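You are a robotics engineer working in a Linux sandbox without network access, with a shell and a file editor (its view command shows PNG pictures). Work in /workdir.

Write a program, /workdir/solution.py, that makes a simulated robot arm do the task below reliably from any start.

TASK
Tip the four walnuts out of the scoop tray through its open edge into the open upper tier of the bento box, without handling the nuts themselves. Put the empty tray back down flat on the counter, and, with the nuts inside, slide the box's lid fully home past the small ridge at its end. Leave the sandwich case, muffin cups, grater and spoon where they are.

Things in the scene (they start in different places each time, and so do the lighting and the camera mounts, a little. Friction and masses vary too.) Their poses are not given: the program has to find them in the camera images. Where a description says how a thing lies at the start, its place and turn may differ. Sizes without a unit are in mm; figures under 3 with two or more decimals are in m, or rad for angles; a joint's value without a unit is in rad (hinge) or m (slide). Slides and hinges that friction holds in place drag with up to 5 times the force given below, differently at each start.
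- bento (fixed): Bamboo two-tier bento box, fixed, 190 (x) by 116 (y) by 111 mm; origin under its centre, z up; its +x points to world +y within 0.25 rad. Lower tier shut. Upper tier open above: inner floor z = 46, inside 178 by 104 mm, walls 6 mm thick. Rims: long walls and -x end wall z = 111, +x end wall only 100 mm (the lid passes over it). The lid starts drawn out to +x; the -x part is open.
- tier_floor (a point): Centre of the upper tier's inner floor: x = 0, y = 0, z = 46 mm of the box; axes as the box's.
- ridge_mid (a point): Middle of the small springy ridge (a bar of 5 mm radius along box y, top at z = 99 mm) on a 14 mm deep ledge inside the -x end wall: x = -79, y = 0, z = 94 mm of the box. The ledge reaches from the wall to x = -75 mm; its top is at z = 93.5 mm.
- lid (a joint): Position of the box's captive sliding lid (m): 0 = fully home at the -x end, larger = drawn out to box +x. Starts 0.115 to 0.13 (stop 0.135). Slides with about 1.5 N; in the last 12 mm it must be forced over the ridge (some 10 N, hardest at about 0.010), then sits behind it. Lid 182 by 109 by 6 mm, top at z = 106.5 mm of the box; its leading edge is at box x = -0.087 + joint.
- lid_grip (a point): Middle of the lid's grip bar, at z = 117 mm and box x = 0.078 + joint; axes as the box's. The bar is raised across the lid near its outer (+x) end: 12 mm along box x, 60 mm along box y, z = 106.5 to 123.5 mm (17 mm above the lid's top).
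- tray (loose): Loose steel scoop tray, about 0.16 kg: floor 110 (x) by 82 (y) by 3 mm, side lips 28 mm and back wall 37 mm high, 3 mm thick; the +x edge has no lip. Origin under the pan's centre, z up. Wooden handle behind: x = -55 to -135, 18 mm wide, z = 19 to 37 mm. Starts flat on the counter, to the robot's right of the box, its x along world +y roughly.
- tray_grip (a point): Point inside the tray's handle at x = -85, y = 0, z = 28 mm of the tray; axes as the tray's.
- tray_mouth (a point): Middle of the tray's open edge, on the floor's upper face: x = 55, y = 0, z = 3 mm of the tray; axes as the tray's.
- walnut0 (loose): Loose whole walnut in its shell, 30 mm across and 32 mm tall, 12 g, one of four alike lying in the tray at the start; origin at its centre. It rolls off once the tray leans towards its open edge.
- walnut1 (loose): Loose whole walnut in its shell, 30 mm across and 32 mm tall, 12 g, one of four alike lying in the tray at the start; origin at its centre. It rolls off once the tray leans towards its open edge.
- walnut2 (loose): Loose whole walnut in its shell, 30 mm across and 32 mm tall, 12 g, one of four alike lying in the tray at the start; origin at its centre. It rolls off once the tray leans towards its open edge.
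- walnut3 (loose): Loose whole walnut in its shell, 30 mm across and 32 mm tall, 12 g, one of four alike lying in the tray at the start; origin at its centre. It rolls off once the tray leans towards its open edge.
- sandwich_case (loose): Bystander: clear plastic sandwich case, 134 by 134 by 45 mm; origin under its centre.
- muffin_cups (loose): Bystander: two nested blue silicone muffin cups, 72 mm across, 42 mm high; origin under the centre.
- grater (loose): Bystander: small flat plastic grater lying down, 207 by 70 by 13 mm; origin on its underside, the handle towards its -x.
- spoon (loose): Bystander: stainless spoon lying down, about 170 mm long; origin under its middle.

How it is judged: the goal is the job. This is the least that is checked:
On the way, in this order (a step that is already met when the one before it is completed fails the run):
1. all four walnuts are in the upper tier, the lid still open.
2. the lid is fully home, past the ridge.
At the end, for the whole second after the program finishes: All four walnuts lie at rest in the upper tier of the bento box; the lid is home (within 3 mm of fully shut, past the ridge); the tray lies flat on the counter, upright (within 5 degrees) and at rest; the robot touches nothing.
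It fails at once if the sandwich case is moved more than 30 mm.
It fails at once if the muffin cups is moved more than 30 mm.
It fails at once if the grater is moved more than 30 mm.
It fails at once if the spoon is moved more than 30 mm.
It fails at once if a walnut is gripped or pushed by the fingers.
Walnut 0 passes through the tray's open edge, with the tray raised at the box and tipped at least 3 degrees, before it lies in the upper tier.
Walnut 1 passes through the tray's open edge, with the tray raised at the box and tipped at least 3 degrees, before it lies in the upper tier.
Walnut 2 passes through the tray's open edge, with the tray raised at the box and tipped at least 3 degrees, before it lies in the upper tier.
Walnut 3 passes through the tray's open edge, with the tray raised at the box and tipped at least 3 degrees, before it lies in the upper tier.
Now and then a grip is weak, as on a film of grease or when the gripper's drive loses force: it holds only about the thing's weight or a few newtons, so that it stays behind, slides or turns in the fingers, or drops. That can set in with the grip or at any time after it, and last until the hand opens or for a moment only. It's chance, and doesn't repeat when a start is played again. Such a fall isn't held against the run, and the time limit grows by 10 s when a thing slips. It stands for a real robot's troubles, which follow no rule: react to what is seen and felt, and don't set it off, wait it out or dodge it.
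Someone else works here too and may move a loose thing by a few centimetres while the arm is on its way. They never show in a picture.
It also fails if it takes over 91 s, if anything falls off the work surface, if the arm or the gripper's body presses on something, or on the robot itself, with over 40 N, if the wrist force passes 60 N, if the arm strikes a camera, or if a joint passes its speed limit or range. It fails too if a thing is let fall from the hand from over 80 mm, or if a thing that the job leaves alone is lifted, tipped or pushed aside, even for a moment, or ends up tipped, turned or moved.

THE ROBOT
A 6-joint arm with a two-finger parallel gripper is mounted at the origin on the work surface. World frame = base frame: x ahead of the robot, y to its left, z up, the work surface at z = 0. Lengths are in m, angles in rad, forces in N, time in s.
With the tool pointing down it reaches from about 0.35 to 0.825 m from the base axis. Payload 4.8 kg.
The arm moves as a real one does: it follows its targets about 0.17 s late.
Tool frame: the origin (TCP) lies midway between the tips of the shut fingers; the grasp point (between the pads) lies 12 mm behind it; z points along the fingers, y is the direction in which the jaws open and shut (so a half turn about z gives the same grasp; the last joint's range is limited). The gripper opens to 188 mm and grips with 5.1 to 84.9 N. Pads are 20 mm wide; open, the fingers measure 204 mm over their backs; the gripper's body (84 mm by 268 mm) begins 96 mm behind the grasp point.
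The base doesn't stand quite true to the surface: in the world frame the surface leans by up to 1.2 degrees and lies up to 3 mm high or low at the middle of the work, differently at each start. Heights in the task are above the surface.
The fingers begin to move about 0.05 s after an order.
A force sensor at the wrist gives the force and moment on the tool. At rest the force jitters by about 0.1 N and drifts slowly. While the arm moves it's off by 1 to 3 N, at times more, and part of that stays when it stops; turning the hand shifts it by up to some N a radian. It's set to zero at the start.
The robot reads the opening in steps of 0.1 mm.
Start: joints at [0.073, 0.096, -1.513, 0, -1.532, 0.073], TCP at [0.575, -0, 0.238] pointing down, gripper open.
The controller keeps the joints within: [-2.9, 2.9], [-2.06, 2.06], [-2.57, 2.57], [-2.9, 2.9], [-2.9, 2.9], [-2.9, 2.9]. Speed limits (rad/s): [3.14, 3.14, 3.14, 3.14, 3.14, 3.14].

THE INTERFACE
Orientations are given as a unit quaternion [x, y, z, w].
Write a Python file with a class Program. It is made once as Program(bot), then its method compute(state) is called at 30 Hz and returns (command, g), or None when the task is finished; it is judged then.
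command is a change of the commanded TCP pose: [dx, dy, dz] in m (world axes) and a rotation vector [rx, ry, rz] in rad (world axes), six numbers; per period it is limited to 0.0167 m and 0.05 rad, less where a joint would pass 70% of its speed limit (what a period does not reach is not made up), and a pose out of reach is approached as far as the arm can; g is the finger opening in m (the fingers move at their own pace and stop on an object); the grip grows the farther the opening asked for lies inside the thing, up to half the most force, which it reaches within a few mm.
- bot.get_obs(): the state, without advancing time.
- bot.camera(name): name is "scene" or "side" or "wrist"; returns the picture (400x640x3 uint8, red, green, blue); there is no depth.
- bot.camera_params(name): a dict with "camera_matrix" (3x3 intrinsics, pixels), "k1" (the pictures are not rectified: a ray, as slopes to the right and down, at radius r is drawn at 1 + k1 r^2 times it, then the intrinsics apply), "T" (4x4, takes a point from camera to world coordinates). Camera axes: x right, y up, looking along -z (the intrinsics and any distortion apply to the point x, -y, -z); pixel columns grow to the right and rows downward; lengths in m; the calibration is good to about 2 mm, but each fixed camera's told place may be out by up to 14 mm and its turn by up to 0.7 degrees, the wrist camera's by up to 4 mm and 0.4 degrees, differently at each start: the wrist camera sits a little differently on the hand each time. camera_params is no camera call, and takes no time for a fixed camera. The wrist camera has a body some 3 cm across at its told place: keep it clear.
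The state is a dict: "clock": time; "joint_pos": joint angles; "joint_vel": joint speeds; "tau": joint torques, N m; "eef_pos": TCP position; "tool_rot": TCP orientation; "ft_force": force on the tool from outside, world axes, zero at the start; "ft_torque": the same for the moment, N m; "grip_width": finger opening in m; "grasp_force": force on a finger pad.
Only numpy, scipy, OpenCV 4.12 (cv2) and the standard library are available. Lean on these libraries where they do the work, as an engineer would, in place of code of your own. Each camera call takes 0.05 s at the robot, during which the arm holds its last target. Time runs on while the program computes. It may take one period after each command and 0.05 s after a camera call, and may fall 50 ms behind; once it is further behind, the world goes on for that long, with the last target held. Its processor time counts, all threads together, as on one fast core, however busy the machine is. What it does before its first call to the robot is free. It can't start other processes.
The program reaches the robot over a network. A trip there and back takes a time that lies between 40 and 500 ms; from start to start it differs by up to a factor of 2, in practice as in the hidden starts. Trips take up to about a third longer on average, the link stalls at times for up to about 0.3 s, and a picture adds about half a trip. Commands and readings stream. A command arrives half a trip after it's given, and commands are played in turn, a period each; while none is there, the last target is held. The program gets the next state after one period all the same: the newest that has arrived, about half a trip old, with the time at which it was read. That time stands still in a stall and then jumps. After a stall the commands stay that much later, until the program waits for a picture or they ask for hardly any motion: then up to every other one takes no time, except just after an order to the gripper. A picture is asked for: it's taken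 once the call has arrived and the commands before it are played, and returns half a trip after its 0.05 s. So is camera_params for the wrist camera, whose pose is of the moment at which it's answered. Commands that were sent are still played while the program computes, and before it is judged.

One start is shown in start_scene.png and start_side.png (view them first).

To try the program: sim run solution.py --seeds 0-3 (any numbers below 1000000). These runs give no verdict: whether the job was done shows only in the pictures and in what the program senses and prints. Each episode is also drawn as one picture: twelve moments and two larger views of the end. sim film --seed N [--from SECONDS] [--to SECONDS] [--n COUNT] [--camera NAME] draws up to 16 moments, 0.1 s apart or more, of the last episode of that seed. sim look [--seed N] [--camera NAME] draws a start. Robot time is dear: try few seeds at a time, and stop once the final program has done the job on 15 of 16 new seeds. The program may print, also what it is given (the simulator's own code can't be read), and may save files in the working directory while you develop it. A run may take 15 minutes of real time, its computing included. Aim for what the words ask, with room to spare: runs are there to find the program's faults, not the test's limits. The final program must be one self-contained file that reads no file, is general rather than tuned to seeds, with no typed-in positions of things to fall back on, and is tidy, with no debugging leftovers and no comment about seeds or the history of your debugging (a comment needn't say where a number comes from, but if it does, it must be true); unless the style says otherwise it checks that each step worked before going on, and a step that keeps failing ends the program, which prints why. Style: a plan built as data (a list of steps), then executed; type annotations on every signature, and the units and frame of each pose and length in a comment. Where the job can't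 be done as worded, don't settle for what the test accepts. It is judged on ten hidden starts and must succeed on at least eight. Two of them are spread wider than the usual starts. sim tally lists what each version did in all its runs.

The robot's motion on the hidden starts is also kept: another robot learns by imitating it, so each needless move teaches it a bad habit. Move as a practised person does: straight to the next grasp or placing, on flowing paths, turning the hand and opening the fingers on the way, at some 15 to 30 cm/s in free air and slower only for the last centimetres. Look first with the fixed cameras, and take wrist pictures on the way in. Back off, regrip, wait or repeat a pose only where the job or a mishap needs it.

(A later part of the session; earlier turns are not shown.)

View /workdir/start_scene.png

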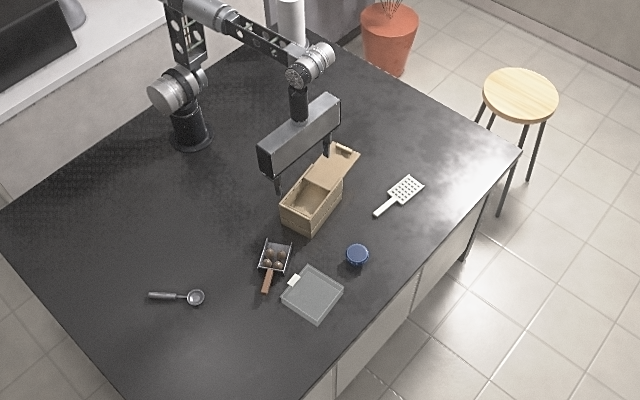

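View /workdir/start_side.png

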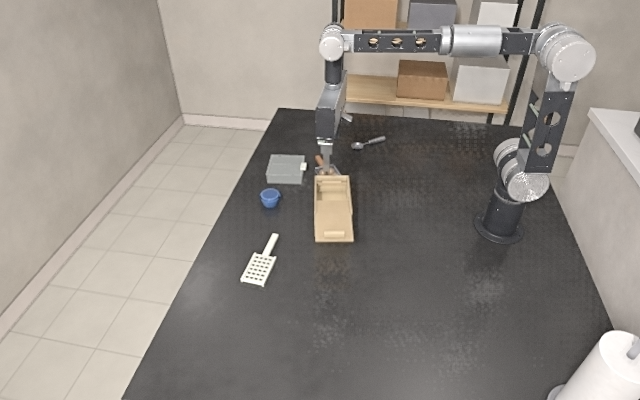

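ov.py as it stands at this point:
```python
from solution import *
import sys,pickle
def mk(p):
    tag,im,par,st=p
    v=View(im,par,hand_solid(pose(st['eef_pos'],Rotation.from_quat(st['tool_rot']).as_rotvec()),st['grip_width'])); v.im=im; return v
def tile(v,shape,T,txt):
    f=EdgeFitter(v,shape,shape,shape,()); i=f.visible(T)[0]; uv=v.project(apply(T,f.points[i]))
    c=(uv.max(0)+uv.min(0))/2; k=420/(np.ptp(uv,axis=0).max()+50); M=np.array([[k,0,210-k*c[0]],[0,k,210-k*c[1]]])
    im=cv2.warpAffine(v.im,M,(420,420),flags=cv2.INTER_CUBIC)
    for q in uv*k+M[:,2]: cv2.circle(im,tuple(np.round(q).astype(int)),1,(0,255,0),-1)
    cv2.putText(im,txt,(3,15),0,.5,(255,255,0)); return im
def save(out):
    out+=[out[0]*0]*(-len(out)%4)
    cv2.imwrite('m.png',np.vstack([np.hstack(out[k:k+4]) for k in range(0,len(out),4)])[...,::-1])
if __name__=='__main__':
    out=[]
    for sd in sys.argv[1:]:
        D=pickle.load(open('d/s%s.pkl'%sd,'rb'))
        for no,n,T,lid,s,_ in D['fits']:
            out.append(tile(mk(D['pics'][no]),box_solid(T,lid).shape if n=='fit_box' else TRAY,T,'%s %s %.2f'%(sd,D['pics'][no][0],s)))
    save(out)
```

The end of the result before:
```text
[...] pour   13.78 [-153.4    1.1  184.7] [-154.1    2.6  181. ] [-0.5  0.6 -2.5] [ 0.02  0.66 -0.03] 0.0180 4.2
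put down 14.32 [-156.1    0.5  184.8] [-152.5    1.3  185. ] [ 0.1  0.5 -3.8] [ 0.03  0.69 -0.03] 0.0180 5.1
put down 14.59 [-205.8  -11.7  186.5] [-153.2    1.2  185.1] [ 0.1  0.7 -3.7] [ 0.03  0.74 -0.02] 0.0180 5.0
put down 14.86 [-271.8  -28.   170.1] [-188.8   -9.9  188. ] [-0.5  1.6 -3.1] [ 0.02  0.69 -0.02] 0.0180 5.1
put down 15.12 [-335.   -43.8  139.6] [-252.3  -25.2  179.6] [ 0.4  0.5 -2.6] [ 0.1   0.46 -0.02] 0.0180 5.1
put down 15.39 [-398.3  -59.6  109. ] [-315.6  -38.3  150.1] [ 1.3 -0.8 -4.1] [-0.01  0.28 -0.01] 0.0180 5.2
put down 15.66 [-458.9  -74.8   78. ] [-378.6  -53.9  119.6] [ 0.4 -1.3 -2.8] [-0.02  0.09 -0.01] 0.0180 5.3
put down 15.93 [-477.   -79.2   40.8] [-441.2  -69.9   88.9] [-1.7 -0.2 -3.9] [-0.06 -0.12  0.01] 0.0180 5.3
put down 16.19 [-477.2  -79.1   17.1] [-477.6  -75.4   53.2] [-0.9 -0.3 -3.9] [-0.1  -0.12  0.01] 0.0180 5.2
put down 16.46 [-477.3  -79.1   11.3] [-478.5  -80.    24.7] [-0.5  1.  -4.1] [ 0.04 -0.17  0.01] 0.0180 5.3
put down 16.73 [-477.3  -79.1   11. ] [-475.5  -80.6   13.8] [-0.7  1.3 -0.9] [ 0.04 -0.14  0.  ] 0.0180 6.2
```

```bash
cd /workdir; python3 - <<'E'
from ov import *
out=[]
for s in (103,107):
    v=mk(pickle.load(open('d/s%d.pkl'%s,'rb'))['pics'][-1])
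    out.append(np.hstack([v.im,cv2.cvtColor((v.wood*255).astype(np.uint8),8)])[:, np.r_[180:440,820:1080]][80:300])
cv2.imwrite('m.png',cv2.resize(np.vstack(out),None,fx=2.5,fy=2.5)[...,::-1])
for s in (2,6,7,8,9,10,11,12,13,103,104):
    L=[l for l in pickle.load(open('d/s%d.pkl'%s,'rb'))['log'] if l[0]=='shut lid']
    P=np.array([apply(inv(l[4]),l[1]['eef_pos']) for l in L])*1000; g=np.array([l[1]['grasp_force'] for l in L])
    i=np.argmax(P[:,2]<127); j=np.argmax(g>.5); print(s,'clear %.1f'%(P[i,0]-P[j-1,0]),'z at contact %.1f min z %.1f'%(P[j,2],P[:,2].min()))
E
awk 'length>120{print FILENAME": "FNR" "length}' solution.py; sed -n '/^# -* motion/,$p' solution.py
```

View /workdir/m.png

```text
2 clear 11.1 z at contact 112.4 min z 112.1
6 clear 12.9 z at contact 111.2 min z 110.9
7 clear 13.6 z at contact 112.6 min z 112.3
8 clear 13.9 z at contact 112.1 min z 111.9
9 clear 10.4 z at contact 111.8 min z 111.2
10 clear 11.0 z at contact 112.5 min z 112.5
11 clear 17.8 z at contact 112.9 min z 112.1
12 clear 16.2 z at contact 112.0 min z 111.6
13 clear 13.8 z at contact 112.5 min z 111.5
103 clear 15.8 z at contact 112.7 min z 112.4
104 clear 14.8 z at contact 112.6 min z 112.0
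# ---------------------------------------------------------------- motion

PERIOD = 1 / 30  # s
POINTING_DOWN = pose(rotvec=(np.pi, 0, 0))  # the tool in any z-up frame, tool x along its x
START = pose((0.575, 0, 0.238)) @ POINTING_DOWN  # the tool's first target, in the world (m)
BLEND = 6  # periods to either side over which a path is smoothed
FREE_SPEED, CARRY_SPEED = 0.27, 0.2  # m/s
BUMP = 18.0  # N at the wrist: an unplanned contact


class Setback(Exception):
    """A step did not work; resume names the step to go on from, by default the same one."""

    def __init__(self, reason: str, resume: str | None = None) -> None:
        super().__init__(reason)
        self.resume = resume


class Hopeless(Exception):
    """The job can no longer be done."""


@dataclass(frozen=True)
class Leg:
    """A straight piece of a path."""
    goal: Array  # the tool in the world
    speed: float = FREE_SPEED  # m/s
    turn_rate: float = 1.1  # rad/s


def smooth_path(start: Array, legs: Sequence[Leg]) -> Array:
    """Tool poses in the world, one per period, from start along the legs with corners rounded."""
    frames, times = [start], [0.0]
    for leg in legs:
        times.append(times[-1] + max(PERIOD, norm(leg.goal[:3, 3] - frames[-1][:3, 3]) / leg.speed,
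                                     norm(turn_between(frames[-1], leg.goal)) / leg.turn_rate))
        frames.append(leg.goal)
    knots = [np.r_[frame[:3, 3], turn_between(start, frame)] for frame in frames]
    clock = np.clip(np.arange(-BLEND, times[-1] / PERIOD + BLEND + 1) * PERIOD, 0, times[-1])
    window = np.hanning(2 * BLEND + 3)[1:-1]
    path = convolve1d(make_interp_spline(times, knots, k=1)(clock), window / window.sum(), axis=0, mode="nearest")
    return pose(path[1:, :3], path[1:, 3:]) @ pose(-start[:3, 3]) @ start


class Arm:
    """The robot: its latest state, its targets and its cameras."""

    def __init__(self, bot: Any) -> None:
        self.bot = bot
        self.states: deque[State] = deque([bot.get_obs()], maxlen=4)  # the latest distinct readings
        self.target = START  # the commanded tool pose in the world
        self.opening = float(self.state["grip_width"])  # m, commanded
        self.wrist_params: dict[str, Any] | None = None  # "T" is the camera in the tool

    def update(self, state: State) -> None:
        if state["clock"] > self.state["clock"]:
            self.states.append(state)

    @property
    def state(self) -> State:
        return self.states[-1]

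    @property
    def tool(self) -> Array:
        """The measured tool pose in the world."""
        return pose(self.state["eef_pos"], Rotation.from_quat(self.state["tool_rot"]).as_rotvec())

    @property
    def force(self) -> Array:
        """The smoothed force on the tool (N, world axes)."""
        return np.median([state["ft_force"] for state in self.states], axis=0)

    def bumped(self) -> bool:
        return norm(self.force) > BUMP

    def still(self) -> bool:
        return norm(np.subtract(self.state["eef_pos"], self.states[0]["eef_pos"])) < 0.0005  # m, world

    def look(self, camera: str) -> View:
        """Take a picture, once the commands sent so far have been played."""
        if camera == "wrist" and self.wrist_params is None:
            params = self.bot.camera_params(camera)
            self.update(self.bot.get_obs())
            self.wrist_params = {**params, "T": inv(self.tool) @ params["T"]}
        image = self.bot.camera(camera)
        self.states.clear()
        self.states.append(self.bot.get_obs())
        if camera == "wrist":
            params = {**self.wrist_params, "T": self.tool @ self.wrist_params["T"]}
        else:
            params = self.bot.camera_params(camera)
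        return View(image, params, hand_solid(self.tool, self.state["grip_width"]))

    def command(self, target: Array) -> Command:
        """The command that moves the target to a tool pose in the world."""
        change = np.r_[target[:3, 3] - self.target[:3, 3], turn_between(self.target, target)]
        self.target = target
        return change, self.opening

    def move(self, *legs: Leg, until: Callable[[], bool] | None = None) -> Action:
        """Follow the legs in one flowing motion; returns whether until cut it short."""
        for target in smooth_path(self.target, legs):
            if until is not None and until():
                return True
            yield self.command(target)
        return False

    def hold(self, seconds: float, until: Callable[[], bool] | None = None) -> Action:
        """Keep the target for at most seconds; returns whether until came true."""
        for _ in range(round(seconds / PERIOD)):
            if until is not None and until():
                return True
            yield self.command(self.target)
        return False

    def wrist_view(self) -> Action:
        """Let the arm catch up with its target; returns a wrist picture."""
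        yield from self.hold(0.23)
        return self.look("wrist")


# ---------------------------------------------------------------- the job

NUTS = 4
WORKSPACE = (0.55, 0.0)  # m, world: the middle of the arm's reach, about which things are sought

# The handle is held right behind the pan, where the load has the shortest lever.
GRASP = pose((PINCH[0], 0, 0.010)) @ POINTING_DOWN  # the tool in the tray (m)
HOVER = pose((-0.01, 0, 0.058)) @ GRASP  # the tool in the tray (m), the fingers clear above it
HANDLE_OPENING = 0.042  # m
FIRM_GRIP = 25.0  # N on a pad
LIFT_PITCH, CARRY_PITCH, POUR_PITCH = -0.16, -0.22, 0.5  # rad of the tray; positive is mouth down

# Lengths in m, box frame.
SPOUT_X = -0.05  # where the tray's mouth pours
CARRY_Z, POUR_Z = 0.148, 0.122  # height of the mouth as it arrives and as it pours
PUSH_Z = 0.1135  # height of the finger tips behind the lid's grip bar
HOME_X = 0.094  # TCP x with the fingers against the bar of a lid that is home
OVERTRAVEL = 0.018  # how far the target may pass HOME_X; the arm gives way by about 1 mm for 2 N
PUSH_OPENING = 0.02  # m
STOP_FORCE = 11.0  # N: more than the lid's drag
MAX_PUSH = 24.0  # N: more than the ridge takes


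class Job:
    """What is known of the scene, and the actions that the plan's steps name."""

    def __init__(self, arm: Arm) -> None:
        self.arm = arm
        self.box: Array | None = None  # the box in the world
        self.lid = 0.1225  # m, the lid's joint; the middle of its starting range until measured
        self.tray: Array | None = None  # the tray in the world, where it stands or last stood
        self.grasp = GRASP  # the tool in the tray, as last measured
        self.firm = True  # whether the grip was firm at that time
        self.poured = False
        self.pour_pitch = POUR_PITCH  # rad
        self.max_push = MAX_PUSH  # N

    # -- seeing and feeling

    def update_box(self, view: View, changes: Array, sigma: ArrayLike, others: Sequence[Solid] = ()) -> bool:
        """Correct the box and lid from a picture (arguments as for fit_box); returns whether it fitted."""
        fit = fit_box(view, self.box, self.lid, changes, sigma, others)
        if fit.support > GOOD_FIT:
            self.box, self.lid = fit.frame, self.lid + fit.slide
        return fit.support > GOOD_FIT

    def empty_handed(self) -> bool:
        return self.arm.state["grip_width"] < 0.012  # m

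    def grip_is_firm(self) -> bool:
        return self.arm.state["grasp_force"] > FIRM_GRIP

    def mishap(self) -> bool:
        return self.empty_handed() or self.arm.bumped() or (self.firm and not self.grip_is_firm())

    def inspect_load(self) -> Action:
        """Measure how the tray lies in the hand; returns the picture and the tray in the world."""
        view = None if self.empty_handed() else (yield from self.arm.wrist_view())
        if self.empty_handed():
            raise Setback("the tray slipped out of the hand", "check tray" if self.poured else "find tray")
        fit = fit_held_tray(view, self.arm.tool @ inv(self.grasp))
        if fit.support > GOOD_FIT:
            self.grasp = inv(fit.frame) @ self.arm.tool
        self.firm = self.grip_is_firm()
        return view, self.arm.tool @ inv(self.grasp)

    def expect_no_spill(self, tray: Array) -> None:
        """Give up if the scene camera shows a walnut outside the box and the tray (pose in the world)."""
        view = self.arm.look("scene")
        box = fit_box(view, self.box, self.lid, planar_shifts(0.036, 0.003),
                      (0.03, 0.03, 0.001, 0.002, 0.002, 0.01, 0.001)).frame
        tray = pose((box - self.box)[:3, 3]) @ tray  # where this camera shows it
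        solids = [box_solid(box, self.lid).grown(0.008), Solid(tray, TRAY).grown(0.012)]
        if stray_nut_score(view, (box + tray)[:3, 3] / 2, solids) > 0.7:
            raise Hopeless("a walnut lies on the counter, and it may not be handled")

    # -- poses and paths

    def at_spout(self, height: float, pitch: float) -> Array:
        """The tray in the world with its mouth over the opening at height (m, box frame) and pitch (rad)."""
        return self.box @ pose((SPOUT_X, 0, height), (0, pitch, 0)) @ pose(-MOUTH)

    def short_of_box(self, low: Array, high: Array) -> Array:
        """Between two tray poses in the world: the last one short of the box's end, at high's height."""
        corners = MOUTH + ((0, -0.041, 0), (0, 0.041, 0))  # m, tray frame
        fronts = [apply(inv(self.box) @ tray, corners)[:, 0].max() for tray in (low, high)]  # m, box x
        between = part_way(low, high, np.clip((-0.125 - fronts[0]) / max(fronts[1] - fronts[0], 1e-3), 0, 1))
        return raised(between, high[2, 3] - between[2, 3])

    def past_rim(self, low: Array, high: Array) -> Array:
        """Between two tool poses in the world: where the bare fingers have to be above the box's rim."""
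        xs = [apply(inv(self.box), tool[:3, 3])[0] for tool in (low, high)]  # m, box x
        between = part_way(low, high, np.clip((-0.14 - xs[0]) / max(xs[1] - xs[0], 1e-3), 0, 1))
        return raised(between, max(0.0, self.box[2, 3] + 0.15 - between[2, 3]))

    def over_box(self, x: float, z: float) -> Array:
        """The tool in the world, pointing down on the box's centre line at x and z (m, box frame)."""
        return self.box @ pose((x, 0, z)) @ POINTING_DOWN

    def move_tray(self, *way: Leg) -> Action:
        """Follow way with the tray in the hand; at a mishap, stop and see how the tray now lies."""
        arm = self.arm
        if (yield from arm.move(*way, until=self.mishap)):
            knocked = arm.bumped()
            if knocked:
                yield from arm.move(Leg(raised(arm.tool, 0.02)))
            yield from self.inspect_load()
            raise Setback("the tray knocked against something" if knocked else "the grip went slack")

    def landing(self) -> tuple[Leg, Leg]:
        """The last legs of a path that stands the tray where it stood."""
        rest = self.tray @ self.grasp  # the tool in the world
        return Leg(raised(rest, 0.01), 0.15, 0.5), Leg(rest, 0.03)

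    def let_go(self) -> Action:
        yield from self.arm.hold(0.17)
        self.arm.opening = HANDLE_OPENING

    # -- actions

    def find_box(self) -> Action:
        """Find the box and its lid with a fixed camera."""
        yield from self.arm.hold(PERIOD)
        for camera in ("side", "scene"):
            view = self.arm.look(camera)
            self.box = search(view, BOX_PATTERN, WORKSPACE, 0.36)
            if self.box is not None and self.update_box(view, planar_shifts(0.036, 0.004, spread(0.3, 0.03)),
                                                        (0.03, 0.03, 0.001, 0.002, 0.002, 0.1, 0.005)):
                return
        raise Setback("the box is not to be seen")

    def find_tray(self) -> Action:
        """Find the tray with a fixed camera; after a mishap, first lift the hand out of the way."""
        arm = self.arm
        if self.tray is not None:
            arm.opening = HANDLE_OPENING
            upright = levelled(arm.target) @ POINTING_DOWN
            yield from arm.move(Leg(raised(upright, START[2, 3] - upright[2, 3])))
        for camera in ("scene", "side"):
            tray = search(arm.look(camera), TRAY_PATTERN, np.add(WORKSPACE, (0, -0.15)), 0.3)
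            if tray is not None:
                self.tray = tray
                return
        raise Setback("the tray is not to be seen standing on the counter")

    def correct_poses(self) -> Action:
        """Take the fixed cameras' errors out of both poses, as far as the wrist camera sees them."""
        yield from self.arm.hold(PERIOD)
        view = self.arm.look("wrist")
        fit = fit_standing_tray(view, self.tray, 0.03)
        if fit.support > GOOD_FIT:
            self.tray = fit.frame
        self.update_box(view, planar_shifts(0.036, 0.002, spread(0.02, 0.02)),
                        (0.03, 0.03, 0.004, 0.008, 0.008, 0.02, 0.003))

    def reach_tray(self) -> Action:
        """Bring the open fingers over the handle."""
        arm, hover = self.arm, self.tray @ HOVER
        arm.opening = HANDLE_OPENING
        if (yield from arm.move(Leg(self.past_rim(hover, arm.target)), Leg(hover), until=arm.bumped)):
            raise Setback("the hand met something on its way", "find tray")

    def grasp_tray(self) -> Action:
        """See where the tray is now, close the fingers on its handle, and feel that they hold it."""
        arm = self.arm
        view = yield from arm.wrist_view()
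        hovering = arm.target[2, 3] > self.tray[2, 3] + 0.04  # m; else the fingers are still at the handle
        tray = search(view, TRAY_PATTERN, self.tray[:2, 3], 0.08) if hovering else None
        fit = fit_standing_tray(view, self.tray if tray is None else tray, 0.012)
        if fit.support < CLEAR_FIT:  # a finger can hide the handle of a tray that has been moved
            wider = fit_standing_tray(view, self.tray, 0.06, 0.35)
            fit = wider if wider.support > fit.support else fit
        if fit.support < GOOD_FIT:
            raise Setback("the tray is not under the hand", "find tray")
        self.tray, self.grasp = fit.frame, GRASP
        moved = hovering and norm((self.tray @ HOVER - arm.target)[:2, 3]) > 0.015  # m
        if moved and fit.support < CLEAR_FIT:
            yield from arm.move(Leg(self.tray @ HOVER, 0.15))
            raise Setback("the tray has been moved and is not clearly seen")
        way = [Leg(self.tray @ GRASP, 0.04)]
        if hovering:
            way[:0] = (Leg(self.tray @ pose((-0.01, 0, 0.05 if moved else 0.038)) @ GRASP, 0.15),
                       Leg(self.tray @ pose((-0.008, 0, 0.003)) @ GRASP, 0.1))
        if (yield from arm.move(*way, until=arm.bumped)):
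            raise Setback("the fingers met something on the way down", "find tray")
        yield from arm.hold(0.1)
        arm.opening = 0.0
        yield from arm.hold(1.4, until=lambda: self.grip_is_firm() or self.empty_handed())
        if not 0.014 < arm.state["grip_width"] < 0.023:  # m
            raise Setback("the fingers missed the handle", "find tray")

    def lift_tray(self) -> Action:
        """Lean the tray back off the counter, and see that it came along before the nuts are at stake."""
        arm = self.arm
        yield from arm.move(Leg(raised(self.tray @ pitched(LIFT_PITCH, HEEL), 0.012) @ GRASP, 0.06, 0.45))
        yield from self.inspect_load()
        turned, sagged = abs(turn_between(GRASP, self.grasp)[1]), self.grasp[2, 3] - GRASP[2, 3]  # rad, m
        if turned > 0.06 or sagged > 0.006 or not self.firm:
            yield from arm.move(self.landing()[1])
            yield from self.let_go()
            raise Setback("the grip is too weak to carry the tray", "grasp tray")

    def carry(self) -> Action:
        """Bring the tray's mouth over the opening, and measure tray and box there in one picture."""
        here = self.arm.target @ inv(self.grasp)  # the tray in the world
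        low = raised(levelled(here), max(0.0, self.tray[2, 3] + 0.075 - here[2, 3])) @ pose(rotvec=(0, CARRY_PITCH, 0))
        high = self.at_spout(CARRY_Z, CARRY_PITCH)
        yield from self.move_tray(*(Leg(tray @ self.grasp, CARRY_SPEED, 0.8)
                                    for tray in (low, self.short_of_box(low, high), high)))
        view, tray = yield from self.inspect_load()
        if nuts_in_tray(view, tray) < NUTS:
            self.expect_no_spill(tray)
        self.update_box(view, planar_shifts(0.02, 0.001), (0.003, 0.005, 0.002, 0.002, 0.002, 0.003, 0.001),
                        [Solid(tray, TRAY).grown(0.002)])

    def pour(self) -> Action:
        """Tip the tray about its mouth, and see that it is empty."""
        arm = self.arm
        way = [Leg(self.at_spout(POUR_Z, self.pour_pitch) @ self.grasp, 0.1, 0.4)]
        if (arm.target @ inv(self.grasp))[2, 0] > 0:  # still leaning back
            way.insert(0, Leg(self.at_spout(POUR_Z + 0.006, 0.05) @ self.grasp, 0.1, 0.6))
        yield from self.move_tray(*way)
        view, tray = yield from self.inspect_load()
        left = nuts_in_tray(view, tray)
        if left:
            self.pour_pitch += 0.1
            raise Setback(f"{left} of the walnuts stayed in the tray")
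        self.poured = True

    def put_down(self) -> Action:
        """Stand the tray where it was taken from."""
        low, high = raised(self.tray, 0.06), raised(self.arm.target @ inv(self.grasp), 0.01)
        way = (self.short_of_box(low, high), low) if high[2, 3] > low[2, 3] else ()
        yield from self.move_tray(*(Leg(tray @ self.grasp) for tray in way), *self.landing())
        yield from self.let_go()

    def check_tray(self) -> Action:
        """See that the tray stands on the counter: under the hand or, after a fall, elsewhere."""
        view = yield from self.arm.wrist_view()
        fit = fit_standing_tray(view, self.tray, 0.015)
        if fit.support > GOOD_FIT and fit.frame[2, 2] > np.cos(0.07):  # rad
            self.tray = fit.frame
        else:
            yield from self.find_tray()

    def reach_lid(self) -> Action:
        """Pass over the open box on the way to the grip bar, and measure the box and its lid."""
        arm = self.arm
        arm.opening = HANDLE_OPENING
        lookout = self.over_box(-0.025, 0.185)
        clear = raised(arm.target @ pose((-0.008, 0, 0)), max(0.0, self.tray[2, 3] + 0.068 - arm.target[2, 3]))
        yield from arm.move(Leg(clear, 0.2), Leg(self.past_rim(clear, lookout)), Leg(lookout))
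        view = yield from arm.wrist_view()
        if not self.update_box(view, planar_shifts(0.024, 0.0015), (0.008, 0.008, 0.004, 0.005, 0.005, 0.01, 0.004)):
            raise Setback("the box is not to be seen under the hand")

    def shut_lid(self) -> Action:
        """Push the grip bar with the fingers' sides until the lid's end stop is felt, then draw off."""
        def gap() -> float:
            return apply(inv(self.box), arm.tool[:3, 3])[0] - HOME_X  # m along box x

        def push() -> float:
            return arm.force @ self.box[:3, 0]  # N along box x

        def stopped() -> bool:
            # The ridge holds the lid 12 mm out, so a standstill within 3 mm of home is the end stop.
            blocked = arm.still() and push() > (STOP_FORCE if gap() < 0.003 else self.max_push)
            return blocked or arm.force[2] > BUMP or norm(arm.force) > 2 * BUMP

        arm = self.arm
        arm.opening = PUSH_OPENING
        behind = HOME_X + self.lid + 0.017  # m, box x
        course = ((behind - 0.02, 0.152, FREE_SPEED), (behind, 0.14, FREE_SPEED), (behind, PUSH_Z, 0.12),
                  (behind - 0.022, PUSH_Z, 0.07), (HOME_X + min(0.015, self.lid - 0.005), PUSH_Z, 0.13),
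                  (HOME_X - 0.004, PUSH_Z, 0.04), (HOME_X - OVERTRAVEL, PUSH_Z, 0.014))  # box x, z (m), m/s
        if not (yield from arm.move(*(Leg(self.over_box(x, z), speed) for x, z, speed in course), until=stopped)):
            yield from arm.hold(1.2, until=stopped)
        short, resisted = gap(), push() > STOP_FORCE
        clear = HOME_X + short + 0.014  # m, box x
        yield from arm.move(Leg(self.over_box(clear, PUSH_Z + 0.003), 0.08), Leg(self.over_box(clear, 0.16), 0.2))
        if not resisted:
            raise Setback("the lid's end stop was not felt")
        if short > 0.007:
            self.lid, self.max_push = short, self.max_push + 4
            raise Setback(f"the lid stuck {1000 * short:.0f} mm short of home")
        self.lid = 0.0

    def check_counter(self) -> Action:
        """See that no walnut has bounced out; those in the box are hidden by the lid."""
        yield from self.arm.hold(PERIOD)
        self.expect_no_spill(self.tray)


@dataclass(frozen=True)
class Step:
    """One step of the plan; its action raises Setback if what it sees or feels is wrong."""
    name: str
    action: Callable[[Job], Action]
    tries: int = 3


PLAN = [
    Step("find box", Job.find_box),
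    Step("find tray", Job.find_tray),
    Step("correct poses", Job.correct_poses),
    Step("reach tray", Job.reach_tray),
    Step("grasp tray", Job.grasp_tray),
    Step("lift tray", Job.lift_tray, tries=4),
    Step("carry", Job.carry),
    Step("pour", Job.pour, tries=4),
    Step("put down", Job.put_down),
    Step("check tray", Job.check_tray, tries=2),
    Step("reach lid", Job.reach_lid, tries=2),
    Step("shut lid", Job.shut_lid),
    Step("check counter", Job.check_counter),
]


def execute(plan: Sequence[Step], job: Job) -> Action:
    """Run the steps in order, going back where a setback says, until done or a step keeps failing."""
    names = [step.name for step in plan]
    failures = dict.fromkeys(names, 0)
    index = 0
    while index < len(plan):
        step = plan[index]
        try:
            yield from step.action(job)
            index += 1
        except Setback as setback:
            failures[step.name] += 1
            print(f"{step.name}: {setback}")
            if failures[step.name] >= step.tries:
                print(f"Stopped: '{step.name}' failed {step.tries} times.")
                return
            index = names.index(setback.resume or step.name)
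        except Hopeless as reason:
            print(f"Stopped at '{step.name}': {reason}.")
            return
    print("Done: the tray is empty and back on the counter, and the lid is home.")


class Program:
    def __init__(self, bot: Any) -> None:
        self.arm = Arm(bot)
        self.commands = execute(PLAN, Job(self.arm))

    def compute(self, state: State) -> Command | None:
        self.arm.update(state)
        return next(self.commands, None)
```

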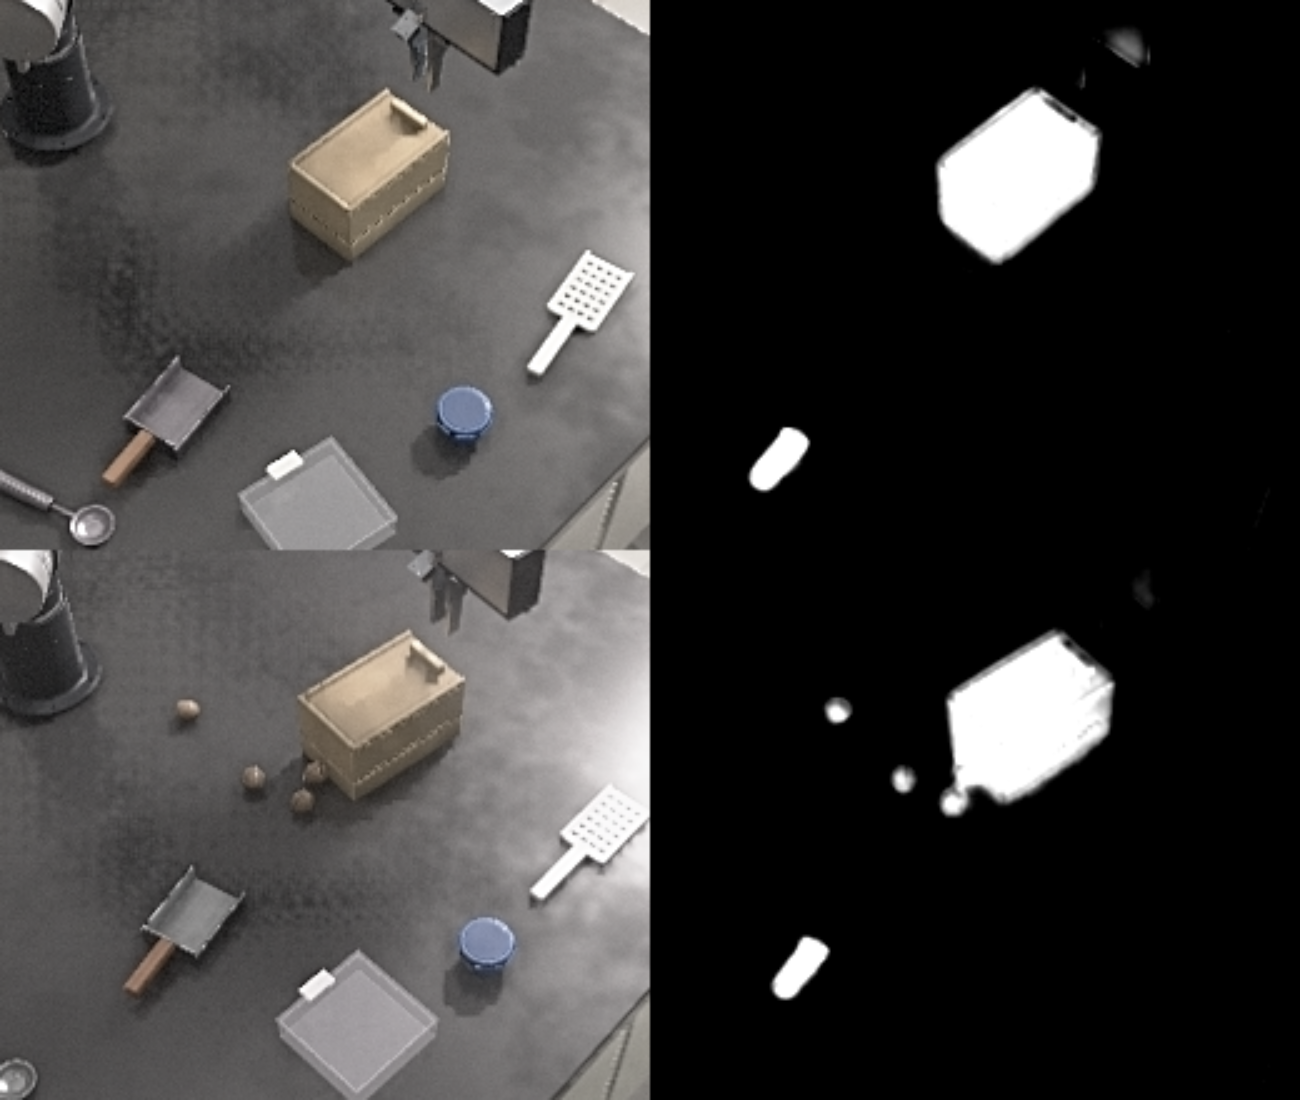

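```bash
cd /workdir; python3 - <<'E'
from ov import *
from scipy.optimize import least_squares
S=[l[1] for s in (2,6,7,8,9,11,12,13) for l in pickle.load(open('d/s%d.pkl'%s,'rb'))['log'][::10]]
q=np.array([s['joint_pos'] for s in S]); p=np.array([s['eef_pos'] for s in S]); z=Rotation.from_quat([s['tool_rot'] for s in S]).as_matrix()[:,:,2]
print(q.min(0).round(2),q.max(0).round(2))
def W(x,a,b):
    h,r0,L1,L2,e,d,Lw=x; t=a-b
    return r0+L1*np.sin(a)+L2*np.sin(t)+e*np.cos(t),h+L1*np.cos(a)+L2*np.cos(t)-e*np.sin(t)
def f(x):
    r,zz=W(x,q[:,1],q[:,2]); c,s=np.cos(q[:,0]),np.sin(q[:,0])
    return (np.c_[r*c-x[5]*s,r*s+x[5]*c,zz]+x[6]*z-p).ravel()
r=least_squares(f,[.3,0,.4,.5,0,0,.4]); print(r.x.round(4),abs(r.fun).max())
for R in (.3,.35,.75,.8,.825,.85,.87,.89,.91):
  o=[]
  for Z in (.01,.113,.15,.185):
    k=least_squares(lambda a:np.array(W(r.x,*a))-(np.sqrt(R*R-r.x[5]**2),Z+r.x[6]),[.5,-1.2]); o.append((k.x.round(2).tolist(),round(float(norm(k.fun)),3)))
  print(R,o)
E
```

```text
[-0.53 -0.31 -2.09 -0.5  -1.66 -2.67] [ 0.82  0.57 -1.12  0.25 -1.09  0.07]
[ 0.2461 -0.01    0.3865  0.5472  0.0006 -0.0414  0.368 ] 0.024392999433104995
0.3 [([-0.55, -2.49], 0.0), ([-0.65, -2.36], 0.0), ([-0.67, -2.29], 0.0), ([-0.67, -2.23], 0.0)]
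0.35 [([-0.37, -2.37], 0.0), ([-0.48, -2.25], 0.0), ([-0.5, -2.19], 0.0), ([-0.51, -2.14], 0.0)]
0.75 [([0.67, -1.22], 0.0), ([0.6, -1.12], 0.0), ([0.59, -1.07], 0.0), ([0.58, -1.02], 0.0)]
0.8 [([0.81, -1.01], 0.0), ([0.75, -0.91], 0.0), ([0.74, -0.85], 0.0), ([0.75, -0.78], 0.0)]
0.825 [([0.88, -0.9], 0.0), ([0.84, -0.77], 0.0), ([0.84, -0.71], 0.0), ([0.85, -0.63], 0.0)]
0.85 [([0.97, -0.76], 0.0), ([0.94, -0.62], 0.0), ([0.95, -0.54], 0.0), ([0.97, -0.44], 0.0)]
0.87 [([1.05, -0.63], 0.0), ([1.04, -0.46], 0.0), ([1.07, -0.35], 0.0), ([1.15, -0.15], 0.0)]
0.89 [([1.15, -0.47], 0.0), ([1.2, -0.2], 0.0), ([1.28, 0.0], 0.006), ([1.24, 0.0], 0.016)]
0.91 [([1.3, -0.21], 0.0), ([1.32, 0.0], 0.015), ([1.28, 0.0], 0.025), ([1.25, 0.0], 0.035)]
```

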